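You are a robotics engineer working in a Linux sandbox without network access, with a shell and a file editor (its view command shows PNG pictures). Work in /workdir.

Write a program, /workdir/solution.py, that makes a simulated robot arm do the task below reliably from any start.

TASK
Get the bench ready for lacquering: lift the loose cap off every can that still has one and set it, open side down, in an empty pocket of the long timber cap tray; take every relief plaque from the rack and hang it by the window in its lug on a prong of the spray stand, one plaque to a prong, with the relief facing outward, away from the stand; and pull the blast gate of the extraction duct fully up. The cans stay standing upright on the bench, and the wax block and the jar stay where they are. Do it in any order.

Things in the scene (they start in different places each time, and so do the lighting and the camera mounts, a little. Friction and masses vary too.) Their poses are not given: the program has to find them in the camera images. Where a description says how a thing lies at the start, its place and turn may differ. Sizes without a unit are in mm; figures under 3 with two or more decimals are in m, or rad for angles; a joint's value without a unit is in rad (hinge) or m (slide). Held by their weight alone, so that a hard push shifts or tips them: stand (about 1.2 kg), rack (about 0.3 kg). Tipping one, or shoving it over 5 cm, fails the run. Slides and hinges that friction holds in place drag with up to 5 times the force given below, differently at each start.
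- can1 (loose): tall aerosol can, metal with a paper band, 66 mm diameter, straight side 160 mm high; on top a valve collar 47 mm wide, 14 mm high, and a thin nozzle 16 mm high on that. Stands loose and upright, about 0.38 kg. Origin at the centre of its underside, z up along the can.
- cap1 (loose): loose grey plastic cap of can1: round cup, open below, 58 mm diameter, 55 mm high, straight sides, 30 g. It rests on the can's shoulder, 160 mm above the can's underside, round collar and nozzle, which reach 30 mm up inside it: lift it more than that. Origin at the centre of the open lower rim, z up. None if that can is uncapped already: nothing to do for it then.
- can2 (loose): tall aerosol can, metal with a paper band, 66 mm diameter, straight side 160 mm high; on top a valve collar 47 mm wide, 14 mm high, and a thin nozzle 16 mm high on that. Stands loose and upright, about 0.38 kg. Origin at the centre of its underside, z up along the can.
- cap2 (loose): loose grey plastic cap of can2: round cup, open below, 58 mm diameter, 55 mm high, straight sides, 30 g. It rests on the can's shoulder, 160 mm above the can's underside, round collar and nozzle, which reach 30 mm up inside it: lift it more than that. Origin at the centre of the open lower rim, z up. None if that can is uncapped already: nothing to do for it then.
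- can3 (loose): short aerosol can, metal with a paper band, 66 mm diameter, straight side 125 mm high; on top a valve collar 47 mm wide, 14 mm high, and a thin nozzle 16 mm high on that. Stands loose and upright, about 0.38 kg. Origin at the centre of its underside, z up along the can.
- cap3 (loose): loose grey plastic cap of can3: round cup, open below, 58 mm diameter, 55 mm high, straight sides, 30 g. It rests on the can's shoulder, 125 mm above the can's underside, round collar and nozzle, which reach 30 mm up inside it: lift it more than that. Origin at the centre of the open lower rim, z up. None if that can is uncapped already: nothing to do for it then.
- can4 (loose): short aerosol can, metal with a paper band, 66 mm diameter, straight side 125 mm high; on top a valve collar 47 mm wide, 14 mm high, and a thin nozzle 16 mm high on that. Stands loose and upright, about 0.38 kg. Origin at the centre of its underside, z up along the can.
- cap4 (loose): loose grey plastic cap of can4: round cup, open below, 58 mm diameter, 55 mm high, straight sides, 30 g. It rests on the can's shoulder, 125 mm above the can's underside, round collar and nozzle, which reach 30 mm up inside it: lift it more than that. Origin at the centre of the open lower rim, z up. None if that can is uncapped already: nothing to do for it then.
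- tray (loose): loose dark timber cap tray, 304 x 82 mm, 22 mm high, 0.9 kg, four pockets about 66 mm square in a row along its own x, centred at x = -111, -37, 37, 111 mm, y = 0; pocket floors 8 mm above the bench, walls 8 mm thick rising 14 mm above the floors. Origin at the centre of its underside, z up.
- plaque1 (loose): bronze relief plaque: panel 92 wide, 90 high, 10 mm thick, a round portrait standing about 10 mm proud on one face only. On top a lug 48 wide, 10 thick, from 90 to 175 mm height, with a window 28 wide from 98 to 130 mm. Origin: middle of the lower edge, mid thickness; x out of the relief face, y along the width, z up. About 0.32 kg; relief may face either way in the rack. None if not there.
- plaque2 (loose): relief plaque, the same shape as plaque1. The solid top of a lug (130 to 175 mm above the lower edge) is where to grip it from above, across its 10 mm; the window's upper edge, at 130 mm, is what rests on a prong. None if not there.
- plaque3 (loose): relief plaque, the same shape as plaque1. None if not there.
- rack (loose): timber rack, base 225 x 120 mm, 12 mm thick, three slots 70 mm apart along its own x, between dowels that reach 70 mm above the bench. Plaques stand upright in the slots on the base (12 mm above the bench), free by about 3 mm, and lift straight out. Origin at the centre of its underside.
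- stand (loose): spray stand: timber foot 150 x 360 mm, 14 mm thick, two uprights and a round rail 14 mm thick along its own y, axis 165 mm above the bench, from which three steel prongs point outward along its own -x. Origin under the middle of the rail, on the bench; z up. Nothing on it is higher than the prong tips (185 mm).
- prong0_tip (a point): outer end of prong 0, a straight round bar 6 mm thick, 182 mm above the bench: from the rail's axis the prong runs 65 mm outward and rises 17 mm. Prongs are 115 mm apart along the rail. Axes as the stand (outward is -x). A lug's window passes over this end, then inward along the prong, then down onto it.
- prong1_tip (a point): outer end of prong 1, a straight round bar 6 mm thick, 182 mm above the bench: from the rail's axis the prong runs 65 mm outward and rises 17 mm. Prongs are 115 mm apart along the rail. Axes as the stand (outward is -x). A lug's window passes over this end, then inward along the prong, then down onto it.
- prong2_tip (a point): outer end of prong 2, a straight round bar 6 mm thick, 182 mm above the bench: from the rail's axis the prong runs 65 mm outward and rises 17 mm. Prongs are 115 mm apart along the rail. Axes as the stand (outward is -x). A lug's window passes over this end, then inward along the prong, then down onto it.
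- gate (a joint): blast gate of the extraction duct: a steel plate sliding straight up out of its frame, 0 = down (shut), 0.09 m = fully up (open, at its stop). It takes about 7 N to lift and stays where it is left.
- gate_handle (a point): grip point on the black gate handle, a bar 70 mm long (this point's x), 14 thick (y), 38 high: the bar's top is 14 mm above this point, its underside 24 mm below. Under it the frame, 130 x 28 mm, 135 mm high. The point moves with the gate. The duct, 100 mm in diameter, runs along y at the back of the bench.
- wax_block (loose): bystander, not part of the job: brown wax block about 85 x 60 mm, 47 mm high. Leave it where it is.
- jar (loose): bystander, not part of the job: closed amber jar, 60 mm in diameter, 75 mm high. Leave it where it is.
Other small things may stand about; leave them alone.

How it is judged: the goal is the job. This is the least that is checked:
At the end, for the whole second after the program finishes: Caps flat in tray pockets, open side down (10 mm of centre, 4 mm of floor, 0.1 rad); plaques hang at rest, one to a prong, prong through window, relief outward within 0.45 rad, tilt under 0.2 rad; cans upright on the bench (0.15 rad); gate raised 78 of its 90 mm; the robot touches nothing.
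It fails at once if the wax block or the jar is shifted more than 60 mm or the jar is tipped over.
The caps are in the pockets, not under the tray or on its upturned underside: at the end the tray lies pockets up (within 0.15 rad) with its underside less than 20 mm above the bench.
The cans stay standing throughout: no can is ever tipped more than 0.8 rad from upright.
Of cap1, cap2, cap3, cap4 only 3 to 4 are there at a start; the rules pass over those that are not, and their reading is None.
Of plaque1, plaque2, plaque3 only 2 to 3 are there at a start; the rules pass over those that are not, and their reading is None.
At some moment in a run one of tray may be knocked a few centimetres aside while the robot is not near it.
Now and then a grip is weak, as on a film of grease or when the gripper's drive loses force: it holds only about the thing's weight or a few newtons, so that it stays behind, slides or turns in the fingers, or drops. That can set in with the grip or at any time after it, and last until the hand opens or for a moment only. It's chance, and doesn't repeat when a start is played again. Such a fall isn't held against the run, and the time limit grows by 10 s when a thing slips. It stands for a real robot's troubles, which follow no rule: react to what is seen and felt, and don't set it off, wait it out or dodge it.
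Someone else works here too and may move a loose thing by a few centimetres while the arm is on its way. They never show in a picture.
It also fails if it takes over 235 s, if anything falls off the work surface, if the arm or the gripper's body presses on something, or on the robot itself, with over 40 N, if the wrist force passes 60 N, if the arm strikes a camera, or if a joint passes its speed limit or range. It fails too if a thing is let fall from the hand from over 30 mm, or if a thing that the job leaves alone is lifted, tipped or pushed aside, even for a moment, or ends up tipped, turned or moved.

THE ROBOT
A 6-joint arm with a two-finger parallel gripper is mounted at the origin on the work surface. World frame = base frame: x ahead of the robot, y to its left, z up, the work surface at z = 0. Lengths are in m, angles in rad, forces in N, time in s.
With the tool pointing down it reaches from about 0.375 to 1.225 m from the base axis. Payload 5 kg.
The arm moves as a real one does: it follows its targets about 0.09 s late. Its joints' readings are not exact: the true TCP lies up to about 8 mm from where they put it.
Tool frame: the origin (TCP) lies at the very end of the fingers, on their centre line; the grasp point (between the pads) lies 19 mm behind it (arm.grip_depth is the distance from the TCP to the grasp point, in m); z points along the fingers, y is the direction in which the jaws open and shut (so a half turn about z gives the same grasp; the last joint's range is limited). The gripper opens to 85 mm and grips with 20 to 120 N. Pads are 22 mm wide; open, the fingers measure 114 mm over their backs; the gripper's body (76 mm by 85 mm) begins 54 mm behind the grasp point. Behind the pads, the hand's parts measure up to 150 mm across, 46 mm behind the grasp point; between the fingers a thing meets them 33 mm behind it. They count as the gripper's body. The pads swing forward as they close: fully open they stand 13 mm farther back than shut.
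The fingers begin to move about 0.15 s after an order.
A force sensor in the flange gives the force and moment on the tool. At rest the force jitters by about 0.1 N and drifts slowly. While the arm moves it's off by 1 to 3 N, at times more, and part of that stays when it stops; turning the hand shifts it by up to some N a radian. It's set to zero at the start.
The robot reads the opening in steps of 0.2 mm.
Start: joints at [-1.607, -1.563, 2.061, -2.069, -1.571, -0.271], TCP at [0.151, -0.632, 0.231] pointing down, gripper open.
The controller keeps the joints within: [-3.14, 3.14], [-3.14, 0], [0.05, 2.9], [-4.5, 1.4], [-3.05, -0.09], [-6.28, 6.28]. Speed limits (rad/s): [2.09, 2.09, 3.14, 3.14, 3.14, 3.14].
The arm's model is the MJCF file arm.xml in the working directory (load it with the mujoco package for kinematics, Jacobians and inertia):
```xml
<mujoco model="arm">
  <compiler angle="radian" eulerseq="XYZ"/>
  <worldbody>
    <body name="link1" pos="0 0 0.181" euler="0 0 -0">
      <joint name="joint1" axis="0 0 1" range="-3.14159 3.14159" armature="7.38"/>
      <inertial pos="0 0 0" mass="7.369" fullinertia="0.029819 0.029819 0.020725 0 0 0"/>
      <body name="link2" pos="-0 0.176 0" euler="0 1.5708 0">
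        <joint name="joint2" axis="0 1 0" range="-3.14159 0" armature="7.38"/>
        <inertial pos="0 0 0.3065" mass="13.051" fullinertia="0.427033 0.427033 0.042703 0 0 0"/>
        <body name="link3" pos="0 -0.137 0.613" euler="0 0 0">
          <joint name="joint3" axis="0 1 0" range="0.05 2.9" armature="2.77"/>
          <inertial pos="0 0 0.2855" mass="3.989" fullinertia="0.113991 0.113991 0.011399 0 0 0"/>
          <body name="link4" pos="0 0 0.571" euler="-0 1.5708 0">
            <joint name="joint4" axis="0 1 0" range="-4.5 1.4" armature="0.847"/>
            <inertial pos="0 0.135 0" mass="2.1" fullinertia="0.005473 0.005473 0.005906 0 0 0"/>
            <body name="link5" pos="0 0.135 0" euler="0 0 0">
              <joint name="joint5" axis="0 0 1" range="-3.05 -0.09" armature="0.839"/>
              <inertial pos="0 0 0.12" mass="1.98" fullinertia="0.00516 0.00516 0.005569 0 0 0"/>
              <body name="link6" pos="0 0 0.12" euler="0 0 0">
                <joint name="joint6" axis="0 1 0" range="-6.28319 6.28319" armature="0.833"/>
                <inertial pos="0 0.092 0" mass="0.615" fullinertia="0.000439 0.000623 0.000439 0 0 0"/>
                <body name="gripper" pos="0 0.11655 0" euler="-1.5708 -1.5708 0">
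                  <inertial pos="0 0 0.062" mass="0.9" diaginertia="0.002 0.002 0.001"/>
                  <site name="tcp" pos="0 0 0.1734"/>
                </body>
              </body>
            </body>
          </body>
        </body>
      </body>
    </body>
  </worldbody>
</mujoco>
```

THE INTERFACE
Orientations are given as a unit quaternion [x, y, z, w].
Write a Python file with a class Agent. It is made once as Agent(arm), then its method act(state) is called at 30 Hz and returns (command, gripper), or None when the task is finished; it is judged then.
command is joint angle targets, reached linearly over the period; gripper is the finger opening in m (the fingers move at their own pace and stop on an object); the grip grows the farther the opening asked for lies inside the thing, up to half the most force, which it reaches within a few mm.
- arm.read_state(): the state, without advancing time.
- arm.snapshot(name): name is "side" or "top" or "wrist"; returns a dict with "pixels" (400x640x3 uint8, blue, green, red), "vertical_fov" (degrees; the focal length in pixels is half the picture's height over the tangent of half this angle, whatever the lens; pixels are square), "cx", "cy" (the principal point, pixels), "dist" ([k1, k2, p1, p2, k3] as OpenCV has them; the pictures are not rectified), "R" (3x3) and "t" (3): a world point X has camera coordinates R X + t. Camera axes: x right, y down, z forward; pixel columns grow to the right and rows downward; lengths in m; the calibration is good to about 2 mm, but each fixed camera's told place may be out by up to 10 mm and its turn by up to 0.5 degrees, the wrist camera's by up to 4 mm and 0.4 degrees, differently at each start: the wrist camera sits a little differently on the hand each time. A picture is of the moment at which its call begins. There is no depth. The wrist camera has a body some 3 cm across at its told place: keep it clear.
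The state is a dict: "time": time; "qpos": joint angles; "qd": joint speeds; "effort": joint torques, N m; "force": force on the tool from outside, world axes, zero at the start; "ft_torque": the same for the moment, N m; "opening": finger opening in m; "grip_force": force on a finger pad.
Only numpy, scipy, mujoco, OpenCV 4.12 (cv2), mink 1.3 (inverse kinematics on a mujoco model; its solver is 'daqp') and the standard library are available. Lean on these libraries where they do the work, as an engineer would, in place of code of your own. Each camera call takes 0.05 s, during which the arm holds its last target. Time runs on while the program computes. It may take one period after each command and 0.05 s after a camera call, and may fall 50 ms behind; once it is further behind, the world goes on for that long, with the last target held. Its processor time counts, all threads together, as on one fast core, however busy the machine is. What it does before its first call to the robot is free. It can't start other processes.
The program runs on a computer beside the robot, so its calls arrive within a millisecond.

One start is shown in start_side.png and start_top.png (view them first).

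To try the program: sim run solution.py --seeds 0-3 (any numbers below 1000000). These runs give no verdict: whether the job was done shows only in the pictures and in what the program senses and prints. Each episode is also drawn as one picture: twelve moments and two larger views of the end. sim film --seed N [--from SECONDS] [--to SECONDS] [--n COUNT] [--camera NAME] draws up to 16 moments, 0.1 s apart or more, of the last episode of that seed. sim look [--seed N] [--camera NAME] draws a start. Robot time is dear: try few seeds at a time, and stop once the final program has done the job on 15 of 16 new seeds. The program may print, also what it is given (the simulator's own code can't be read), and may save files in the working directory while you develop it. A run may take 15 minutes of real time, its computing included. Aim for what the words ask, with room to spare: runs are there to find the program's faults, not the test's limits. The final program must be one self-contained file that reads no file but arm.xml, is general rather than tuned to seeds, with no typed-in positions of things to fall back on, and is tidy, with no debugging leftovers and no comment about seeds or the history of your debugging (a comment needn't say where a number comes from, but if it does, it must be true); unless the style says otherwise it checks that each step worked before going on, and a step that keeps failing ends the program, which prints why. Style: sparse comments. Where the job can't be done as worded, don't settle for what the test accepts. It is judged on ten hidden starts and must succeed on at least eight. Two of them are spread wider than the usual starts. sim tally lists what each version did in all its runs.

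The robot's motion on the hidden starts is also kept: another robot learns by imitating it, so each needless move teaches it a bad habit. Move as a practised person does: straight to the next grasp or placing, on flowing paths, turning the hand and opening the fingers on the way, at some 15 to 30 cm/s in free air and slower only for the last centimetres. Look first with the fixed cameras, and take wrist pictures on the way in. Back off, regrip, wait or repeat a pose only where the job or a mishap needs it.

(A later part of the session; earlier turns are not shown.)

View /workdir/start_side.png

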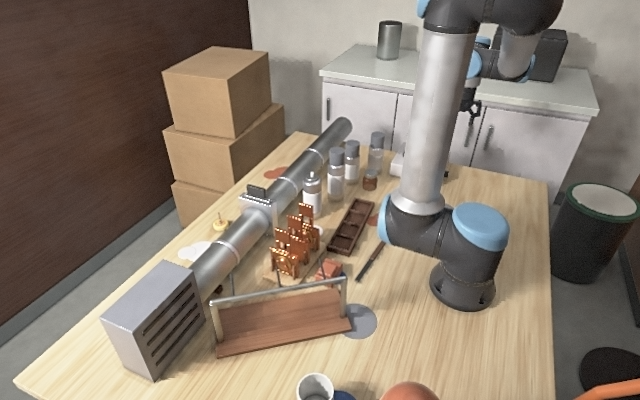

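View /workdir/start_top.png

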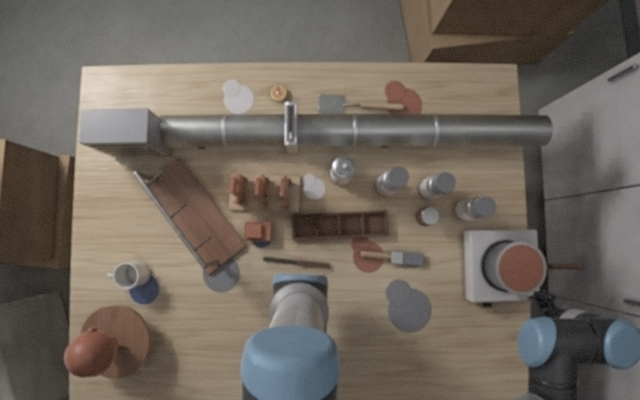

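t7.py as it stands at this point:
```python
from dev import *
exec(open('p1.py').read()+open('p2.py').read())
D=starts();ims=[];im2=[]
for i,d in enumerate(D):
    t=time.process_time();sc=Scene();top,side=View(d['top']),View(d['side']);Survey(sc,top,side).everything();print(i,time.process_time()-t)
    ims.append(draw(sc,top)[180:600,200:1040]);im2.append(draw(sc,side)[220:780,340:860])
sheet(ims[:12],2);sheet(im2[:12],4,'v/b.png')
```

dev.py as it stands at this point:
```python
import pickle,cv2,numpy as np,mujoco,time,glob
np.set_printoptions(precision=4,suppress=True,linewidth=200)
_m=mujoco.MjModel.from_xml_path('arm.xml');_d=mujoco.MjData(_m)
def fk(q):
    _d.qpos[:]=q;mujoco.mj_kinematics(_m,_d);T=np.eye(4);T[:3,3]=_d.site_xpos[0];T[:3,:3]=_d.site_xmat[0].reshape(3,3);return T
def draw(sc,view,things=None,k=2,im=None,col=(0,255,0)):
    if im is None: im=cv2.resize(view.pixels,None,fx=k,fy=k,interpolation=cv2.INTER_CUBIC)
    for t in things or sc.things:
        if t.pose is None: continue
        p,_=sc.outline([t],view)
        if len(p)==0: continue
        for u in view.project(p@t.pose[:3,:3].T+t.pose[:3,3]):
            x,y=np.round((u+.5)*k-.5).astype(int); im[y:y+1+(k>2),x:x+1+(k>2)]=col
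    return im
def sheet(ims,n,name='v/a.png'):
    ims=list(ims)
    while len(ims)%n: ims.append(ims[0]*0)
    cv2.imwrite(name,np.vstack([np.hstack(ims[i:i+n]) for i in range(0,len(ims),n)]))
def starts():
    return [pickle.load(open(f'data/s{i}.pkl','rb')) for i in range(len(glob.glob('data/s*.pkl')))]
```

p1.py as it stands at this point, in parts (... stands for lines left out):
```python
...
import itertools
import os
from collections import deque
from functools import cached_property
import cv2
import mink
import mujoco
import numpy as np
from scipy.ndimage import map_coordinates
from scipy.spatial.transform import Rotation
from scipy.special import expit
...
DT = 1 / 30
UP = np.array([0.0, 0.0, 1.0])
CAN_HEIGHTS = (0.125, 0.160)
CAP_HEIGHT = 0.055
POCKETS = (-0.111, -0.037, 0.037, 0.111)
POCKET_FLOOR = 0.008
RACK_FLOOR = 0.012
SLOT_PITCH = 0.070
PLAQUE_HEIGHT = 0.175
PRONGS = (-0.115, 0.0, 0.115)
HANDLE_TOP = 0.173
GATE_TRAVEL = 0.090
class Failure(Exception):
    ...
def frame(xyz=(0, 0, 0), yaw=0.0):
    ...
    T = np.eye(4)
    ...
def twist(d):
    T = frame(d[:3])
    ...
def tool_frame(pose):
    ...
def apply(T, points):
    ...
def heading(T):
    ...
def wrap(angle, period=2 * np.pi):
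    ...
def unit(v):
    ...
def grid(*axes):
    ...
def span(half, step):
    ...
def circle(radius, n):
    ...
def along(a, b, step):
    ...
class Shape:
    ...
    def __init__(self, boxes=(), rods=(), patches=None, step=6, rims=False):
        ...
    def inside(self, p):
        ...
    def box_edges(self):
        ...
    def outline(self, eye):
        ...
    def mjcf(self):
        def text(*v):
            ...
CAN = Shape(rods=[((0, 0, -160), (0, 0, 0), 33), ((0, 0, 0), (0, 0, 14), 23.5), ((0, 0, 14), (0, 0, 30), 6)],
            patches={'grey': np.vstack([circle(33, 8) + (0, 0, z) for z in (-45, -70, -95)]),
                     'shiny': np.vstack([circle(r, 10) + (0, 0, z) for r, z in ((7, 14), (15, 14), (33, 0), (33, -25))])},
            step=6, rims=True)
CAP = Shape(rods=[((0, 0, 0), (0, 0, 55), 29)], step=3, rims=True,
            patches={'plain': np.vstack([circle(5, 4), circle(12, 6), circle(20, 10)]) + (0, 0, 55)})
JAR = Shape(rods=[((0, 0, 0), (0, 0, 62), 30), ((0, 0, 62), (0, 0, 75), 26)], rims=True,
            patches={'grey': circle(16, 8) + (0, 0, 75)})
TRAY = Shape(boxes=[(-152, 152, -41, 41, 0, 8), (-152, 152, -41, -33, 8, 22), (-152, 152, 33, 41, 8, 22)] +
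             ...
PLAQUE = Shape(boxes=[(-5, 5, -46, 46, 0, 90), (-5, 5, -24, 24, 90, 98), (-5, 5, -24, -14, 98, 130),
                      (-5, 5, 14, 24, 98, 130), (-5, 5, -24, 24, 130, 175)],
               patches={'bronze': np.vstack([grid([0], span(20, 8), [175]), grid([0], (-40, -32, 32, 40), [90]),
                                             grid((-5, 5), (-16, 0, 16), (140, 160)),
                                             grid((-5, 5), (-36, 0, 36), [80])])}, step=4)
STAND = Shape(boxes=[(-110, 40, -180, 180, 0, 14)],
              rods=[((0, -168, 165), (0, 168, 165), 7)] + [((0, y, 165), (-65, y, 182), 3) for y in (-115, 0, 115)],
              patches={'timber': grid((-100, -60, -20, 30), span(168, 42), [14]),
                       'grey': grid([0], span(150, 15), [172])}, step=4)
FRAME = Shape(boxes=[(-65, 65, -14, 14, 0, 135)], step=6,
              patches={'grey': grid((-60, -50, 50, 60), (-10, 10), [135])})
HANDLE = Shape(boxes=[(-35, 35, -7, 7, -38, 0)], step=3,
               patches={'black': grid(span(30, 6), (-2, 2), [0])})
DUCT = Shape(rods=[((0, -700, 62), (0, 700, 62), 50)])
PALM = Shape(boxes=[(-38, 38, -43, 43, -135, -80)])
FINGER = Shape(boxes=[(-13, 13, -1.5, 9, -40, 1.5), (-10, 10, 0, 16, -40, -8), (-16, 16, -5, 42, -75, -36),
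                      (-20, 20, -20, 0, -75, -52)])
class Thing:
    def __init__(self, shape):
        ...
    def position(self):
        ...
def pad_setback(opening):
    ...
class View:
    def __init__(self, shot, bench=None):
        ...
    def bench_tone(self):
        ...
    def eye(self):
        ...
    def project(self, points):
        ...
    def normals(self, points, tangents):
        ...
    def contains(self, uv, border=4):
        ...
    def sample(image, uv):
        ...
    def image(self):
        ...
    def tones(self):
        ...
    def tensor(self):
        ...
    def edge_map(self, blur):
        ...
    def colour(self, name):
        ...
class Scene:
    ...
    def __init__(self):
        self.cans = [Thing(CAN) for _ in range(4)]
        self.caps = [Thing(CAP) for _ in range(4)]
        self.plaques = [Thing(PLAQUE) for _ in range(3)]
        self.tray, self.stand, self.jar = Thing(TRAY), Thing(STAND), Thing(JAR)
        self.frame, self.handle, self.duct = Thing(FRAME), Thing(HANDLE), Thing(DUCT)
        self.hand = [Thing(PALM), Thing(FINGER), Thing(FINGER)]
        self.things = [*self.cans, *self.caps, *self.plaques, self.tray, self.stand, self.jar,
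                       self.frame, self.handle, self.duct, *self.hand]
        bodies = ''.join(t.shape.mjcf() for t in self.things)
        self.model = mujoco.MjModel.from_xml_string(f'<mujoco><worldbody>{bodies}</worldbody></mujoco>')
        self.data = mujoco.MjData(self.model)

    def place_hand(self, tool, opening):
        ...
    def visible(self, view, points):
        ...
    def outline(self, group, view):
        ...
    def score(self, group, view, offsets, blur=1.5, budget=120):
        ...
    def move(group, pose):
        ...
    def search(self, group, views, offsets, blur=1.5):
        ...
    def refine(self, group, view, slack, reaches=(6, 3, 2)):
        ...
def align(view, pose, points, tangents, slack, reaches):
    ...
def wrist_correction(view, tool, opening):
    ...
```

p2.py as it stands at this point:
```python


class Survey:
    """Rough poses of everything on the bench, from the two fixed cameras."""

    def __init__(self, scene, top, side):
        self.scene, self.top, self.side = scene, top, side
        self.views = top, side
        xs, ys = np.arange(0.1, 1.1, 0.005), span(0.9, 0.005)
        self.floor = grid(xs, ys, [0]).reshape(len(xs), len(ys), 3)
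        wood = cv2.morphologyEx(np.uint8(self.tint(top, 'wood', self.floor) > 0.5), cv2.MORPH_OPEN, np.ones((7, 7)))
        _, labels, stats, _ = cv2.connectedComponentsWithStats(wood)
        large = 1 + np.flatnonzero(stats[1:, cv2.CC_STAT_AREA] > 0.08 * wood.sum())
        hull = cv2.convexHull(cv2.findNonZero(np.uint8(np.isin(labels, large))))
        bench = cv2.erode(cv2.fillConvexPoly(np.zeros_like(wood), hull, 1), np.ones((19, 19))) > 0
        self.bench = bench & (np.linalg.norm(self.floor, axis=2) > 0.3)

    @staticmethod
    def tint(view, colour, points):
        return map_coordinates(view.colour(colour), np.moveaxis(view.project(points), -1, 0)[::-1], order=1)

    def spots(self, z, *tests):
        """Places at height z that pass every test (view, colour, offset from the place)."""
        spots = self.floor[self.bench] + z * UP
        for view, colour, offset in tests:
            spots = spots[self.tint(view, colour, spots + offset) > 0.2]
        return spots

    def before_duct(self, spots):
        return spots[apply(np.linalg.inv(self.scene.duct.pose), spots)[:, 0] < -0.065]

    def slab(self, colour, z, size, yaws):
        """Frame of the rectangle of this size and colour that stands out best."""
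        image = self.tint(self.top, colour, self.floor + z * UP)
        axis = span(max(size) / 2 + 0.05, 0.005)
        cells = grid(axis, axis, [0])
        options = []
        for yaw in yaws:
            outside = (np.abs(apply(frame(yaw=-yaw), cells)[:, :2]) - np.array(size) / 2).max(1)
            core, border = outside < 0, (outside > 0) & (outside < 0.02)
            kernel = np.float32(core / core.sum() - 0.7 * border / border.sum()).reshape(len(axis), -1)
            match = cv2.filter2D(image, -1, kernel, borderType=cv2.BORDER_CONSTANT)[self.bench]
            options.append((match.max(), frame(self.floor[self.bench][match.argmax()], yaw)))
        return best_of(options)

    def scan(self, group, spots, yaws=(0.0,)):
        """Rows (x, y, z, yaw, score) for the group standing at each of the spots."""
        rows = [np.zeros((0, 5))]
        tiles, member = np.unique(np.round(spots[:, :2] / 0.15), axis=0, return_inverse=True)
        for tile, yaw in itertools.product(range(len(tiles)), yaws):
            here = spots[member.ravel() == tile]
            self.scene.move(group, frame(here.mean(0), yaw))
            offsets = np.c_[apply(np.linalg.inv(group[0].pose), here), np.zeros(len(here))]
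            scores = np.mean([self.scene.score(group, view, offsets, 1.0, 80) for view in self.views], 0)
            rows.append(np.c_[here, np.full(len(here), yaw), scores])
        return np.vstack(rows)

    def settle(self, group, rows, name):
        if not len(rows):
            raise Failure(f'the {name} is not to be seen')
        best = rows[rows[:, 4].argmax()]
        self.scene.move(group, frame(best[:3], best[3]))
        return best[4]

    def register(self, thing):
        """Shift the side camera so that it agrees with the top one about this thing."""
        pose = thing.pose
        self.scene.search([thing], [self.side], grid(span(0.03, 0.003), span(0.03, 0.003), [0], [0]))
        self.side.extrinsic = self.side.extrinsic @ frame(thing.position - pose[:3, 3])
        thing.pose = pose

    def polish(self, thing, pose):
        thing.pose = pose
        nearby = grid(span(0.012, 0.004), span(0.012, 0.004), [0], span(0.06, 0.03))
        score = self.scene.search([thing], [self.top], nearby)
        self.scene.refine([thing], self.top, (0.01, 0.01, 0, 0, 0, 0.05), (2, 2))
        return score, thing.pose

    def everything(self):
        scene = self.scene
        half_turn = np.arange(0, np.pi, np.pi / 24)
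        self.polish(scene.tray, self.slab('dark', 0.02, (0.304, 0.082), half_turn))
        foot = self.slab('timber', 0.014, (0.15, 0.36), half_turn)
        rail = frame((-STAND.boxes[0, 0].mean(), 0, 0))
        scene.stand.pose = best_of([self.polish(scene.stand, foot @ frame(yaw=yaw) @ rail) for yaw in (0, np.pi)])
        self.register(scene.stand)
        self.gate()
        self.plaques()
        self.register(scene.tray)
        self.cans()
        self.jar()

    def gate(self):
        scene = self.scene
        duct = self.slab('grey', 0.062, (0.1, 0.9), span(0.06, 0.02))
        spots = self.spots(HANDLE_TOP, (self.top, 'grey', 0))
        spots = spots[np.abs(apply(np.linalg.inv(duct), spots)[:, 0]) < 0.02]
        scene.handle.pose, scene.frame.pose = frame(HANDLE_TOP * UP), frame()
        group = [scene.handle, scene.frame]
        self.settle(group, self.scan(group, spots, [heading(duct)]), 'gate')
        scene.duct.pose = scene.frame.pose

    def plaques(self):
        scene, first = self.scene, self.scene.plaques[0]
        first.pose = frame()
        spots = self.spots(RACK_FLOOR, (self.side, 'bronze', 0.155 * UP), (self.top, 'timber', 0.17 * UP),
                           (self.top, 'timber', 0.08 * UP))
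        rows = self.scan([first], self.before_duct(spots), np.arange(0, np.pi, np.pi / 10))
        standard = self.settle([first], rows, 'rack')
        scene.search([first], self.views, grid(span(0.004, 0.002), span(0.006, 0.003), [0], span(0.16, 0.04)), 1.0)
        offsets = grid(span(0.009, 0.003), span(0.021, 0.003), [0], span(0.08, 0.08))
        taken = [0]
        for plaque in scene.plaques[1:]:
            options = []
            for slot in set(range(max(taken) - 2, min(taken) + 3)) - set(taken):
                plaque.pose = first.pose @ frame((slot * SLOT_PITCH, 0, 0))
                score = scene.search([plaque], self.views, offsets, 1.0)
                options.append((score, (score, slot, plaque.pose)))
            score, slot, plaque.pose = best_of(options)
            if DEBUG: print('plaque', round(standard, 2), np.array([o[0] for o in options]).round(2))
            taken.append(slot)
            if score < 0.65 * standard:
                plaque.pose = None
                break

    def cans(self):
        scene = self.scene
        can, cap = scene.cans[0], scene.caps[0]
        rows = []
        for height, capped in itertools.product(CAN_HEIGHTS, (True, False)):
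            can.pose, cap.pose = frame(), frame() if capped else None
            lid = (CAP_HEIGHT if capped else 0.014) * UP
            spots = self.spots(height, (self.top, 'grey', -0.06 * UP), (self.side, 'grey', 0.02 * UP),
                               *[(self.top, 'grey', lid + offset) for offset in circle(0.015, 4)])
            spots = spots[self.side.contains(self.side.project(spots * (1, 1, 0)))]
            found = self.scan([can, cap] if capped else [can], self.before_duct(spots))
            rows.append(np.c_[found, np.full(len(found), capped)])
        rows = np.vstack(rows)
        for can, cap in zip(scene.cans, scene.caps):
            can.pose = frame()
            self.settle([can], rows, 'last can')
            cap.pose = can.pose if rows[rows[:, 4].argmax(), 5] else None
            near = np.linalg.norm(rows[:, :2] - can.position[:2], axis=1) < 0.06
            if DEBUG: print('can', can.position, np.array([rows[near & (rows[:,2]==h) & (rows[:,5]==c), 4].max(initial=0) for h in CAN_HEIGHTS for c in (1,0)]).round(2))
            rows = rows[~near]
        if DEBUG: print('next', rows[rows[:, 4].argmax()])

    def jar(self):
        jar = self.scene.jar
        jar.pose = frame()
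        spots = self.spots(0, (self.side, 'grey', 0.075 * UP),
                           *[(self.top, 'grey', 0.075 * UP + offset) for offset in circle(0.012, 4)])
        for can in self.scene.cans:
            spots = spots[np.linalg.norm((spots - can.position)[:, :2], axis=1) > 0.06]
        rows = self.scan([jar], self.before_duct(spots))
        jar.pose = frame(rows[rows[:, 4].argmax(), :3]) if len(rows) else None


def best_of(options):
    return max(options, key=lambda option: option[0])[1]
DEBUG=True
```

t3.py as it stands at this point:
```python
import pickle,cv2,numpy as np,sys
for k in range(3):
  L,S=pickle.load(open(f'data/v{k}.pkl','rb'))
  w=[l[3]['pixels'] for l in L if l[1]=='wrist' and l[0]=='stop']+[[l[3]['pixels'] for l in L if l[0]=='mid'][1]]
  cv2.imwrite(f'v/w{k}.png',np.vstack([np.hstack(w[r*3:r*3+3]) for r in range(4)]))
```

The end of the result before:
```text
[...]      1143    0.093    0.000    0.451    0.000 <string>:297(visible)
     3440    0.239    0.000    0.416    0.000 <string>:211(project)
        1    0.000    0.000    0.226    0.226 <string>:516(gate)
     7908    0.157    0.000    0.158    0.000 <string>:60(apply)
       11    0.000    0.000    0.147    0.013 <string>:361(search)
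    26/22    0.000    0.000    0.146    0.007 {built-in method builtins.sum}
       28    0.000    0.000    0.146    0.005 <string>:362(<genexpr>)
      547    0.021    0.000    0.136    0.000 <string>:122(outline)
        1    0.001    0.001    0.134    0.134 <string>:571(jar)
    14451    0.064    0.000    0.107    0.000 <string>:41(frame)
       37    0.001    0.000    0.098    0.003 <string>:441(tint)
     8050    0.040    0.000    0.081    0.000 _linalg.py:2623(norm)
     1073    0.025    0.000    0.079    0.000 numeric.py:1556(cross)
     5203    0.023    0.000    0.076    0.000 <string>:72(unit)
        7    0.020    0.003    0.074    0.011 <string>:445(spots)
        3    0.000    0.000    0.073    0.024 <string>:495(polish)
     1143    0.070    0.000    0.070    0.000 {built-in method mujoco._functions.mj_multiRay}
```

```bash
cd /workdir; python - <<'E'
s=open('p1.py').read()
s=s.replace("PALM = ","UPPER_ARM = Shape(rods=[((0, 0, -60), (0, 0, 660), 70)])\nPALM = ")
s=s.replace("        self.hand = [","        self.upper_arm = Thing(UPPER_ARM)\n        self.hand = [")
s=s.replace("self.duct, *self.hand]","self.duct, self.upper_arm, *self.hand]")
open('p1.py','w').write(s)
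s=open('p2.py').read()
s=s.replace("""            spots = spots[self.side.contains(self.side.project(spots * (1, 1, 0)))]
""","""            spots = spots[self.side.contains(self.side.project(spots * (1, 1, 0)))]
            spots = spots[scene.visible(self.side, spots + 0.06 * UP)]
""")
s=s.replace("""            scores = np.mean([self.scene.score(group, view, offsets, 1.0, 80) for view in self.views], 0)
""","""            scores = np.dot((0.6, 0.4), [self.scene.score(group, view, offsets, 1.0, 80) for view in self.views])
""")
s=s.replace("""            can.pose, cap.pose = frame(), frame() if capped else None
            lid =""","""            can.pose = cap.pose = None
            lid =""")
s=s.replace("""            found = self.scan([can, cap]""","""            can.pose, cap.pose = frame(), frame() if capped else None
            found = self.scan([can, cap]""")
open('p2.py','w').write(s)
s=open('dev.py').read()
s+='''
def link2(q):
    fk(q);T=np.eye(4);T[:3,3]=_d.body('link2').xpos;T[:3,:3]=_d.body('link2').xmat.reshape(3,3);return T
'''
open('dev.py','w').write(s)
E
sed -i "s/sc=Scene();/sc=Scene();sc.upper_arm.pose=link2(d['st']['qpos']);/" t7.py; python t7.py | grep -v plaque | grep -B1 next | grep -v '^--'
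cat > t9.py <<'E'
from dev import *
import sys
exec(open('p1.py').read()+open('p2.py').read())
DEBUG=False
k=int(sys.argv[1])
L,S=pickle.load(open(f'data/v{k}.pkl','rb'))
sc=Scene();sc.upper_arm.pose=link2(L[0][2]['qpos']);Survey(sc,View(L[0][3]),View(L[1][3])).everything()
v=View(L[2][3]);bench=v.bench;T=fk(L[2][2]['qpos']);C,q=wrist_correction(v,T,.0855);print(C[:3,3],bench)
groups={**{f'can{i}':[c]+([p] if p.pose is not None else []) for i,(c,p) in enumerate(zip(sc.cans,sc.caps))},'tray':[sc.tray],'stand':[sc.stand],'gate':[sc.handle,sc.frame],**{f'pl{i}':[p] for i,p in enumerate(sc.plaques) if p.pose is not None}}
out={n:[f'  coarse {g[0].position*1000} {heading(g[0].pose):.3f}'] for n,g in groups.items()};ims=[]
for j,(tag,n,st,c) in enumerate(L[3:]):
    if n!='wrist': continue
    t=time.process_time();v=View(c,bench);T=fk(st['qpos']);v.extrinsic=v.extrinsic@T@C@np.linalg.inv(T);sc.place_hand(T,st['opening']);v.edge_map(2.5);t0=time.process_time()-t
    done=[]
    for name,g in groups.items():
        t=time.process_time()
        key=g[-1].position+(.04*UP if 'can' in name else .15*UP if name[:2] in('pl','st') else 0)
        if not v.contains(v.project(key),30) or v.project(key)[1]>300: continue
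        old=g[0].pose
        s=sc.search(g,[v],grid(span(.04,.004),span(.04,.004),[0],[0] if 'can' in name else span(.08,.04)),2.5)
        q=sc.refine(g,v,(.01,.01,.004,0,0,0 if 'can' in name else .05))
        out[name].append(f'  {j:2d} {tag:4s} {(g[0].position*1000).round(1)} {heading(g[0].pose):.3f} s{s:.2f} q{q:.2f} n{len(sc.outline(g,v)[0])} t{t0:.3f}+{time.process_time()-t:.3f}')
        done+=g
        if q<.35: sc.move(g,old)
    if tag=='stop': ims.append(draw(sc,v,done+sc.hand,k=1))
for n,o in out.items(): print(n);print('\n'.join(o))
sheet(ims,3)
E
python t9.py 0
```

View /workdir/v/a.png

```text
can [ 0.56  -0.285  0.125] [0.61 0.64 0.53 0.63]
next [ 0.35   -0.58    0.16    0.      0.5253  0.    ]
can [ 0.57  -0.215  0.125] [0.61 0.46 0.46 0.44]
next [ 0.36   -0.585   0.16    0.      0.4705  0.    ]
can [ 0.58  -0.295  0.125] [0.74 0.67 0.74 0.61]
next [0.205  0.425  0.16   0.     0.4122 1.    ]
can [ 0.495 -0.485  0.125] [0.7  0.61 0.62 0.61]
next [ 0.345  -0.535   0.16    0.      0.4143  0.    ]
can [ 0.475 -0.29   0.125] [0.7  0.65 0.6  0.64]
next [ 0.505  -0.395   0.16    0.      0.4259  0.    ]
can [ 0.565 -0.215  0.125] [0.67 0.54 0.57 0.53]
next [0.215  0.42   0.16   0.     0.3602 1.    ]
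can [ 0.505 -0.46   0.16 ] [0.47 0.53 0.45 0.54]
next [ 0.5    -0.06    0.125   0.      0.4571  1.    ]
can [ 0.58  -0.345  0.16 ] [0.59 0.47 0.61 0.46]
next [ 0.505 -0.06   0.16   0.     0.506  1.   ]
can [ 0.46  -0.4    0.125] [0.75 0.65 0.66 0.66]
next [ 0.36   -0.485   0.16    0.      0.3903  1.    ]
can [ 0.585 -0.38   0.16 ] [0.59 0.59 0.64 0.53]
next [ 0.345  -0.58    0.16    0.      0.4601  0.    ]
can [ 0.495 -0.32   0.16 ] [0.45 0.56 0.48 0.58]
next [ 0.355  -0.575   0.16    0.      0.4586  0.    ]
can [ 0.555 -0.065  0.16 ] [0.53 0.48 0.6  0.47]
next [0.2    0.415  0.16   0.     0.3946 1.    ]
[-0.0012  0.0019 -0.0004] (0.13883563876152039, 0.2310585379600525)
can0
  coarse [ 480. -515.  125.] 0.000
   0 mid  [ 483.  -518.9  124. ] 0.000 s0.79 q0.63 n152 t0.031+0.036
   1 stop [ 478.1 -521.7  128. ] 0.000 s0.82 q0.71 n91 t0.039+0.034
can1
  coarse [ 580. -120.  160.] 0.000
   9 stop [ 578.4 -116.9  161.4] 0.000 s0.68 q0.50 n162 t0.025+0.032
  12 mid  [ 580.4 -115.6  159.1] 0.000 s0.80 q0.58 n124 t0.026+0.032
  16 mid  [ 580.7 -117.3  161.9] 0.000 s0.72 q0.45 n164 t0.026+0.035
can2
  coarse [ 520. -200.  160.] 0.000
   8 mid  [ 515.5 -201.9  161.5] 0.000 s0.73 q0.59 n150 t0.028+0.035
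   9 stop [ 514.9 -203.6  160.9] 0.000 s0.85 q0.70 n63 t0.025+0.016
  12 mid  [ 515.5 -203.5  161.7] 0.000 s0.74 q0.68 n94 t0.026+0.018
  13 stop [ 519.  -201.8  159.9] 0.000 s0.73 q0.51 n154 t0.027+0.037
  16 mid  [ 517.4 -204.3  160.9] 0.000 s0.71 q0.51 n119 t0.026+0.019
can3
  coarse [ 560. -285.  125.] 0.000
   5 stop [ 559.4 -287.4  119.6] 0.000 s0.62 q0.50 n108 t0.026+0.029
   8 mid  [ 560.6 -290.5  117.3] 0.000 s0.59 q0.50 n77 t0.028+0.015
  13 stop [ 564.3 -290.9  119.8] 0.000 s0.65 q0.49 n106 t0.027+0.018
tray
  coarse [ 421.7377 -275.3038    0.    ] 2.029
   4 mid  [ 415.1 -283.7    3.7] 2.090 s0.91 q0.39 n166 t0.026+0.048
   5 stop [ 418.8 -280.7    1.3] 2.062 s0.87 q0.43 n228 t0.026+0.046
   8 mid  [ 421.6 -279.1    1.3] 2.030 s0.91 q0.74 n251 t0.028+0.042
  13 stop [ 421.4 -279.1    2.2] 2.034 s0.88 q0.84 n178 t0.027+0.050
stand
  coarse [430.6437 394.0162   0.    ] 1.950
  33 stop [426.3 394.3  -2.1] 1.958 s1.00 q0.59 n378 t0.024+0.061
  36 mid  [430.5 396.5  -5.3] 1.954 s1.03 q0.61 n336 t0.025+0.049
gate
  coarse [700.  55. 173.] 0.000
   9 stop [700.  55. 173.] 0.040 s0.30 q0.00 n12 t0.025+0.008
  16 mid  [657.8  13.9 173.2] -0.107 s0.00 q0.19 n29 t0.026+0.008
  17 stop [698.8  48.7 176.7] 0.004 s0.68 q0.34 n183 t0.025+0.042
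  20 mid  [710.   62.3 173. ] 0.085 s0.67 q0.34 n164 t0.025+0.054
  41 stop [696.5  54.9 170.7] 0.014 s1.00 q0.60 n173 t0.026+0.055
pl0
  coarse [525. 247.  12.] 1.691
  24 mid  [521.6 247.3  12. ] 1.621 s0.84 q0.58 n193 t0.028+0.036
  25 stop [518.7 245.8  10.2] 1.623 s0.82 q0.67 n192 t0.026+0.038
  28 mid  [520.  245.5  12.3] 1.630 s0.77 q0.61 n200 t0.024+0.032
  29 stop [521.7 245.   15.8] 1.621 s0.83 q0.59 n242 t0.023+0.036
  32 mid  [520.8 246.2  11.9] 1.618 s0.78 q0.66 n181 t0.024+0.033
  33 stop [522.2 242.9  11.4] 1.544 s0.82 q0.36 n90 t0.024+0.031
  36 mid  [520.7 244.2   9.1] 1.646 s0.81 q0.47 n105 t0.025+0.031
  37 stop [521.5 244.7  13.3] 1.630 s0.81 q0.72 n192 t0.023+0.033
pl1
  coarse [529.1277 112.5271  12.    ] 1.611
  20 mid  [531.1 104.7  15.3] 1.624 s0.74 q0.57 n179 t0.025+0.045
  21 stop [529.  105.3  13.4] 1.613 s0.71 q0.60 n161 t0.026+0.045
  24 mid  [538.6 104.5  12.3] 1.683 s0.84 q0.52 n141 t0.028+0.033
  25 stop [529.2 104.3  14.3] 1.633 s0.78 q0.59 n249 t0.026+0.032
  28 mid  [528.9 103.9  14.3] 1.636 s0.77 q0.59 n240 t0.024+0.029
  29 stop [527.6 103.3  13.5] 1.631 s0.77 q0.62 n194 t0.023+0.029
  32 mid  [528.9 103.8  13.5] 1.641 s0.73 q0.51 n225 t0.024+0.031
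  40 mid  [528.5 104.1  14.3] 1.628 s0.83 q0.68 n202 t0.025+0.037
pl2
  coarse [526.7047 182.742   12.    ] 1.771
  21 stop [526.2 175.4  15.2] 1.626 s0.71 q0.54 n212 t0.026+0.030
  24 mid  [524.7 175.7  13.7] 1.612 s0.74 q0.54 n204 t0.028+0.032
  25 stop [525.2 174.6  15.3] 1.634 s0.74 q0.62 n192 t0.026+0.028
  28 mid  [521.  171.   14.1] 1.701 s0.86 q0.56 n173 t0.024+0.035
  29 stop [523.2 174.9  12.6] 1.623 s0.74 q0.53 n192 t0.023+0.031
  32 mid  [524.5 170.9  12.5] 1.719 s0.84 q0.40 n140 t0.024+0.031
  36 mid  [526.1 174.6  13.6] 1.640 s0.71 q0.59 n207 t0.025+0.030
  37 stop [526.5 175.3  15.4] 1.634 s0.82 q0.60 n248 t0.023+0.031
  40 mid  [527.7 176.5  17. ] 1.588 s0.92 q0.76 n86 t0.025+0.025
```

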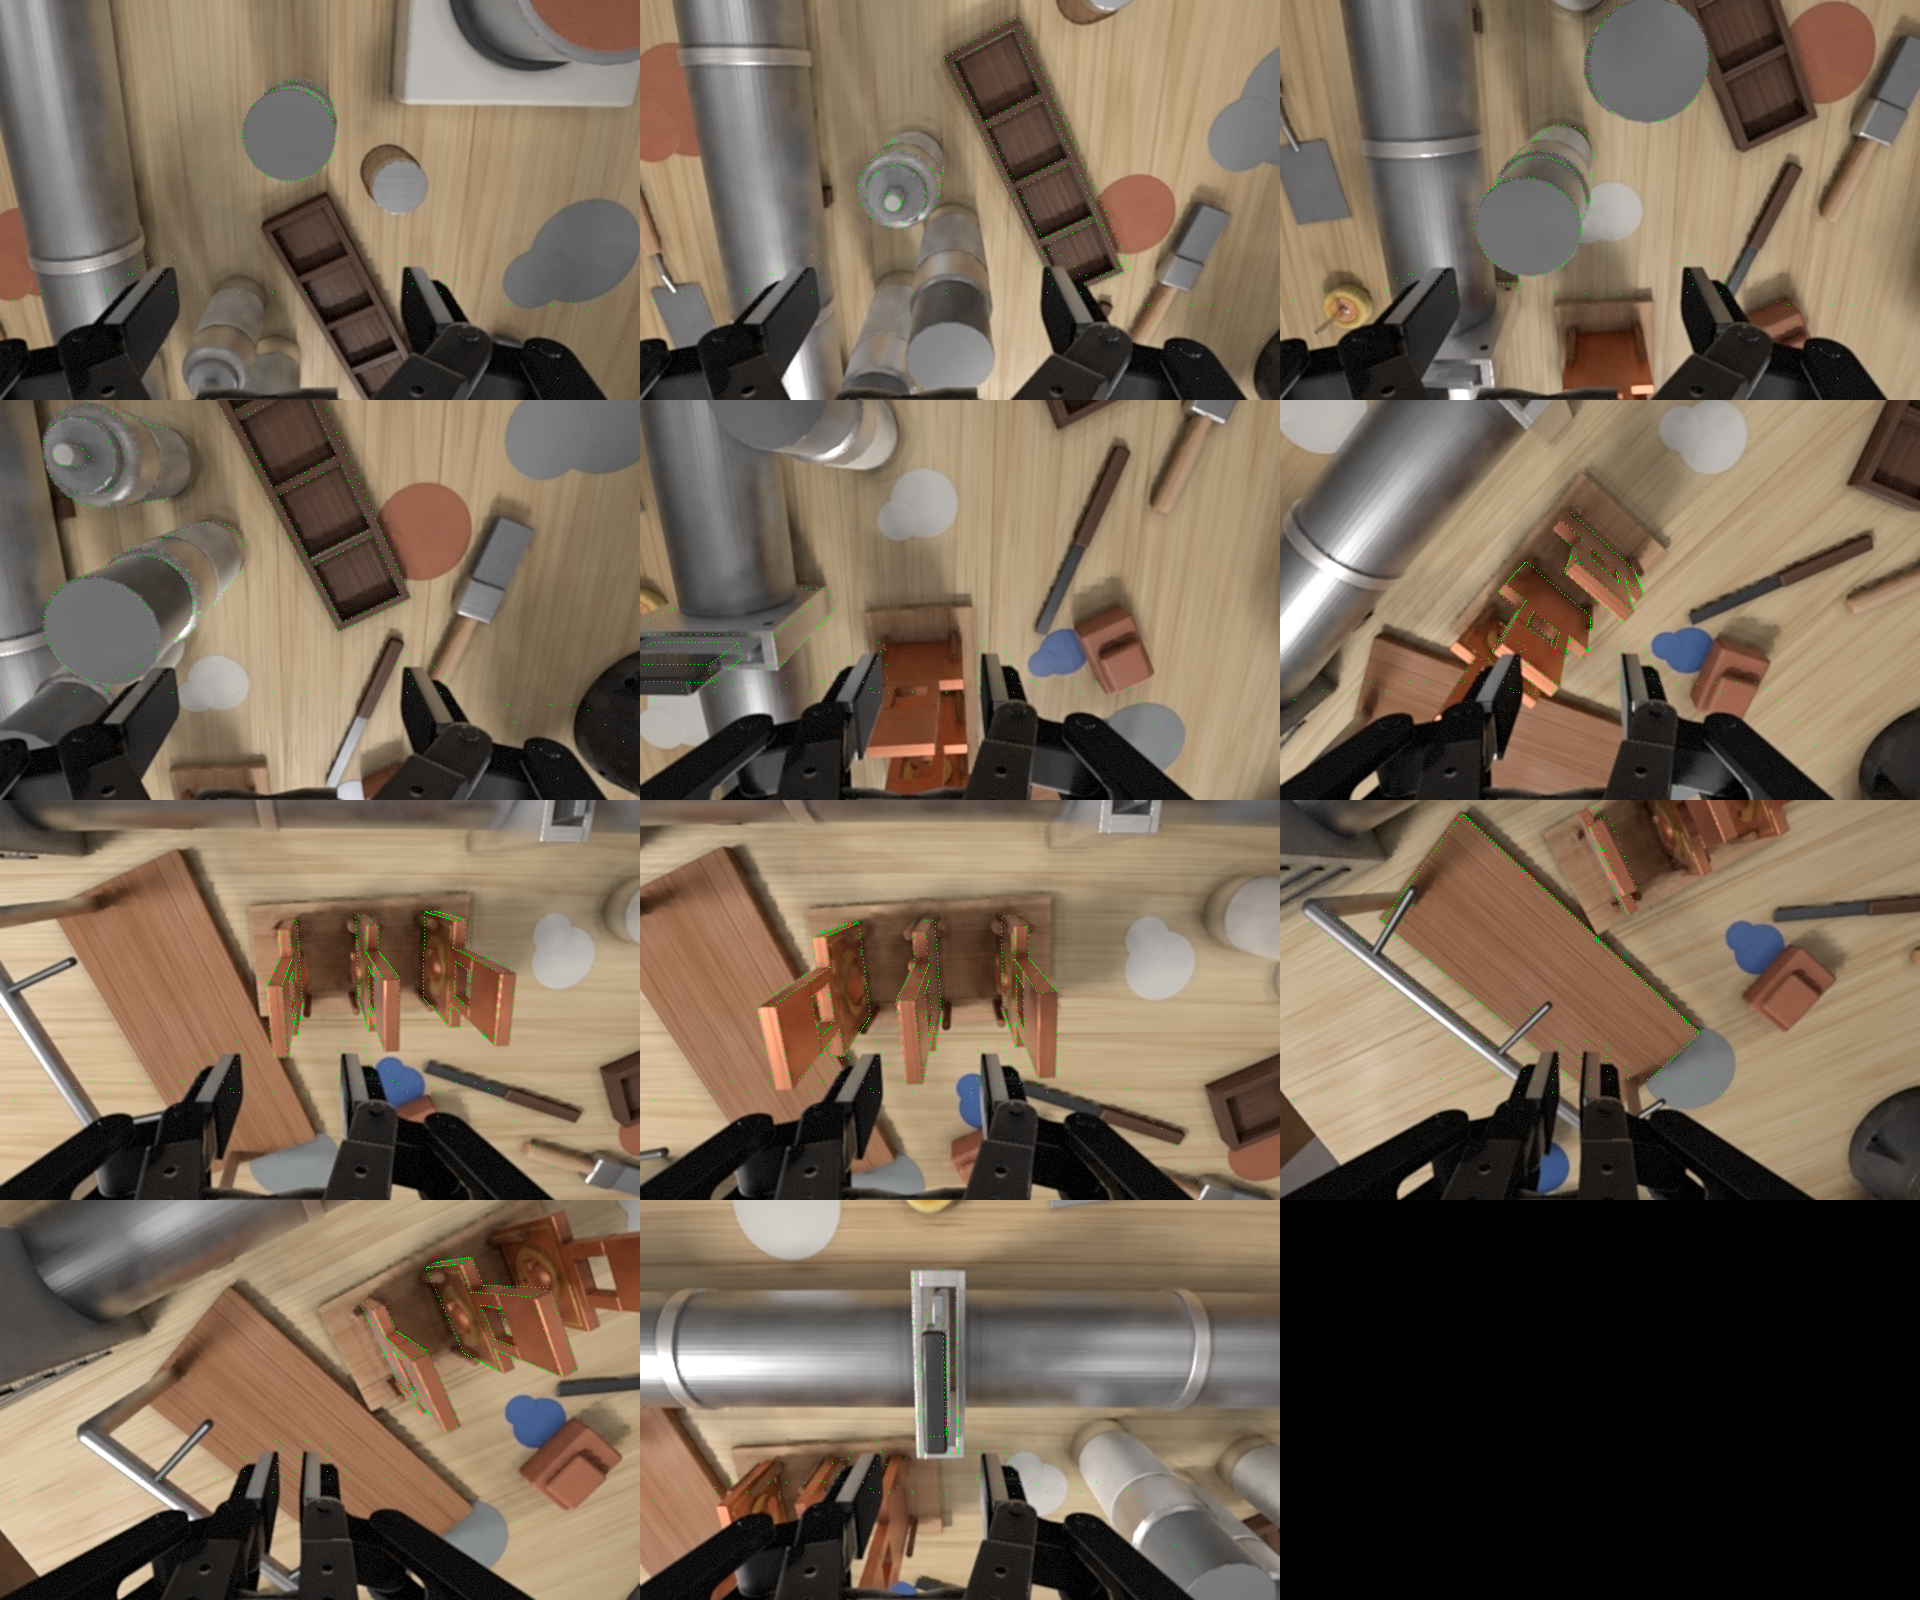

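```bash
cd /workdir; cat > t10.py <<'E'
from dev import *
import sys
exec(open('p1.py').read()+open('p2.py').read())
DEBUG=False
ims=[]
for k in range(3):
  L,S=pickle.load(open(f'data/v{k}.pkl','rb'))
  sc=Scene();sc.upper_arm.pose=link2(L[0][2]['qpos']);Survey(sc,View(L[0][3]),View(L[1][3])).everything()
  v=View(L[2][3]);bench=v.bench;T=fk(L[2][2]['qpos']);C,q=wrist_correction(v,T,.0855)
  c=min(range(4),key=lambda i:abs(sc.cans[i].position[1]+.11))
  for j,g,key in ((41,[sc.handle,sc.frame],-.03),(17,[sc.handle,sc.frame],-.03),(9,[sc.cans[c],sc.caps[c]],.02),(33,[sc.stand],.17)):
    tag,n,st,c=L[3+j]
    v=View(c,bench);T=fk(st['qpos']);v.extrinsic=v.extrinsic@T@C@np.linalg.inv(T);sc.place_hand(T,st['opening'])
    if j!=17:
      sc.search(g,[v],grid(span(.03,.003),span(.03,.003),[0],[0]),2)
      for _ in range(2): q=sc.refine(g,v,(.01,.01,.004,0,0,0 if j==9 else .05))
    print(g[0].position,q)
    u=v.project(g[0].position+key*UP)-((70,50) if j==33 else (0,0));x,y=(np.clip(u,(80,100),(560,300))*3).astype(int)
    ims.append(draw(sc,v,g,k=3)[y-300:y+300,x-240:x+240])
sheet(ims,4)
E
python t10.py
```

View /workdir/v/a.png

```text
[0.6912 0.0555 0.1633] 0.7174735069274902
[0.6912 0.0555 0.1633] 0.7174735069274902
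[ 0.5784 -0.1169  0.1615] 0.5174078345298767
[0.4277 0.3937 0.0002] 0.4856584370136261
[0.6851 0.0043 0.1722] 0.7052600979804993
[0.6851 0.0043 0.1722] 0.7052600979804993
[ 0.5782 -0.0905  0.1616] 0.4901217222213745
[ 0.4487  0.3003 -0.0012] 0.6354846954345703
[ 0.6966 -0.0344  0.1847] 0.41563019156455994
[ 0.6966 -0.0344  0.1847] 0.41563019156455994
[ 0.5414 -0.1194  0.1264] 0.7335066795349121
[ 0.4317  0.3074 -0.0106] 0.7161679267883301
```

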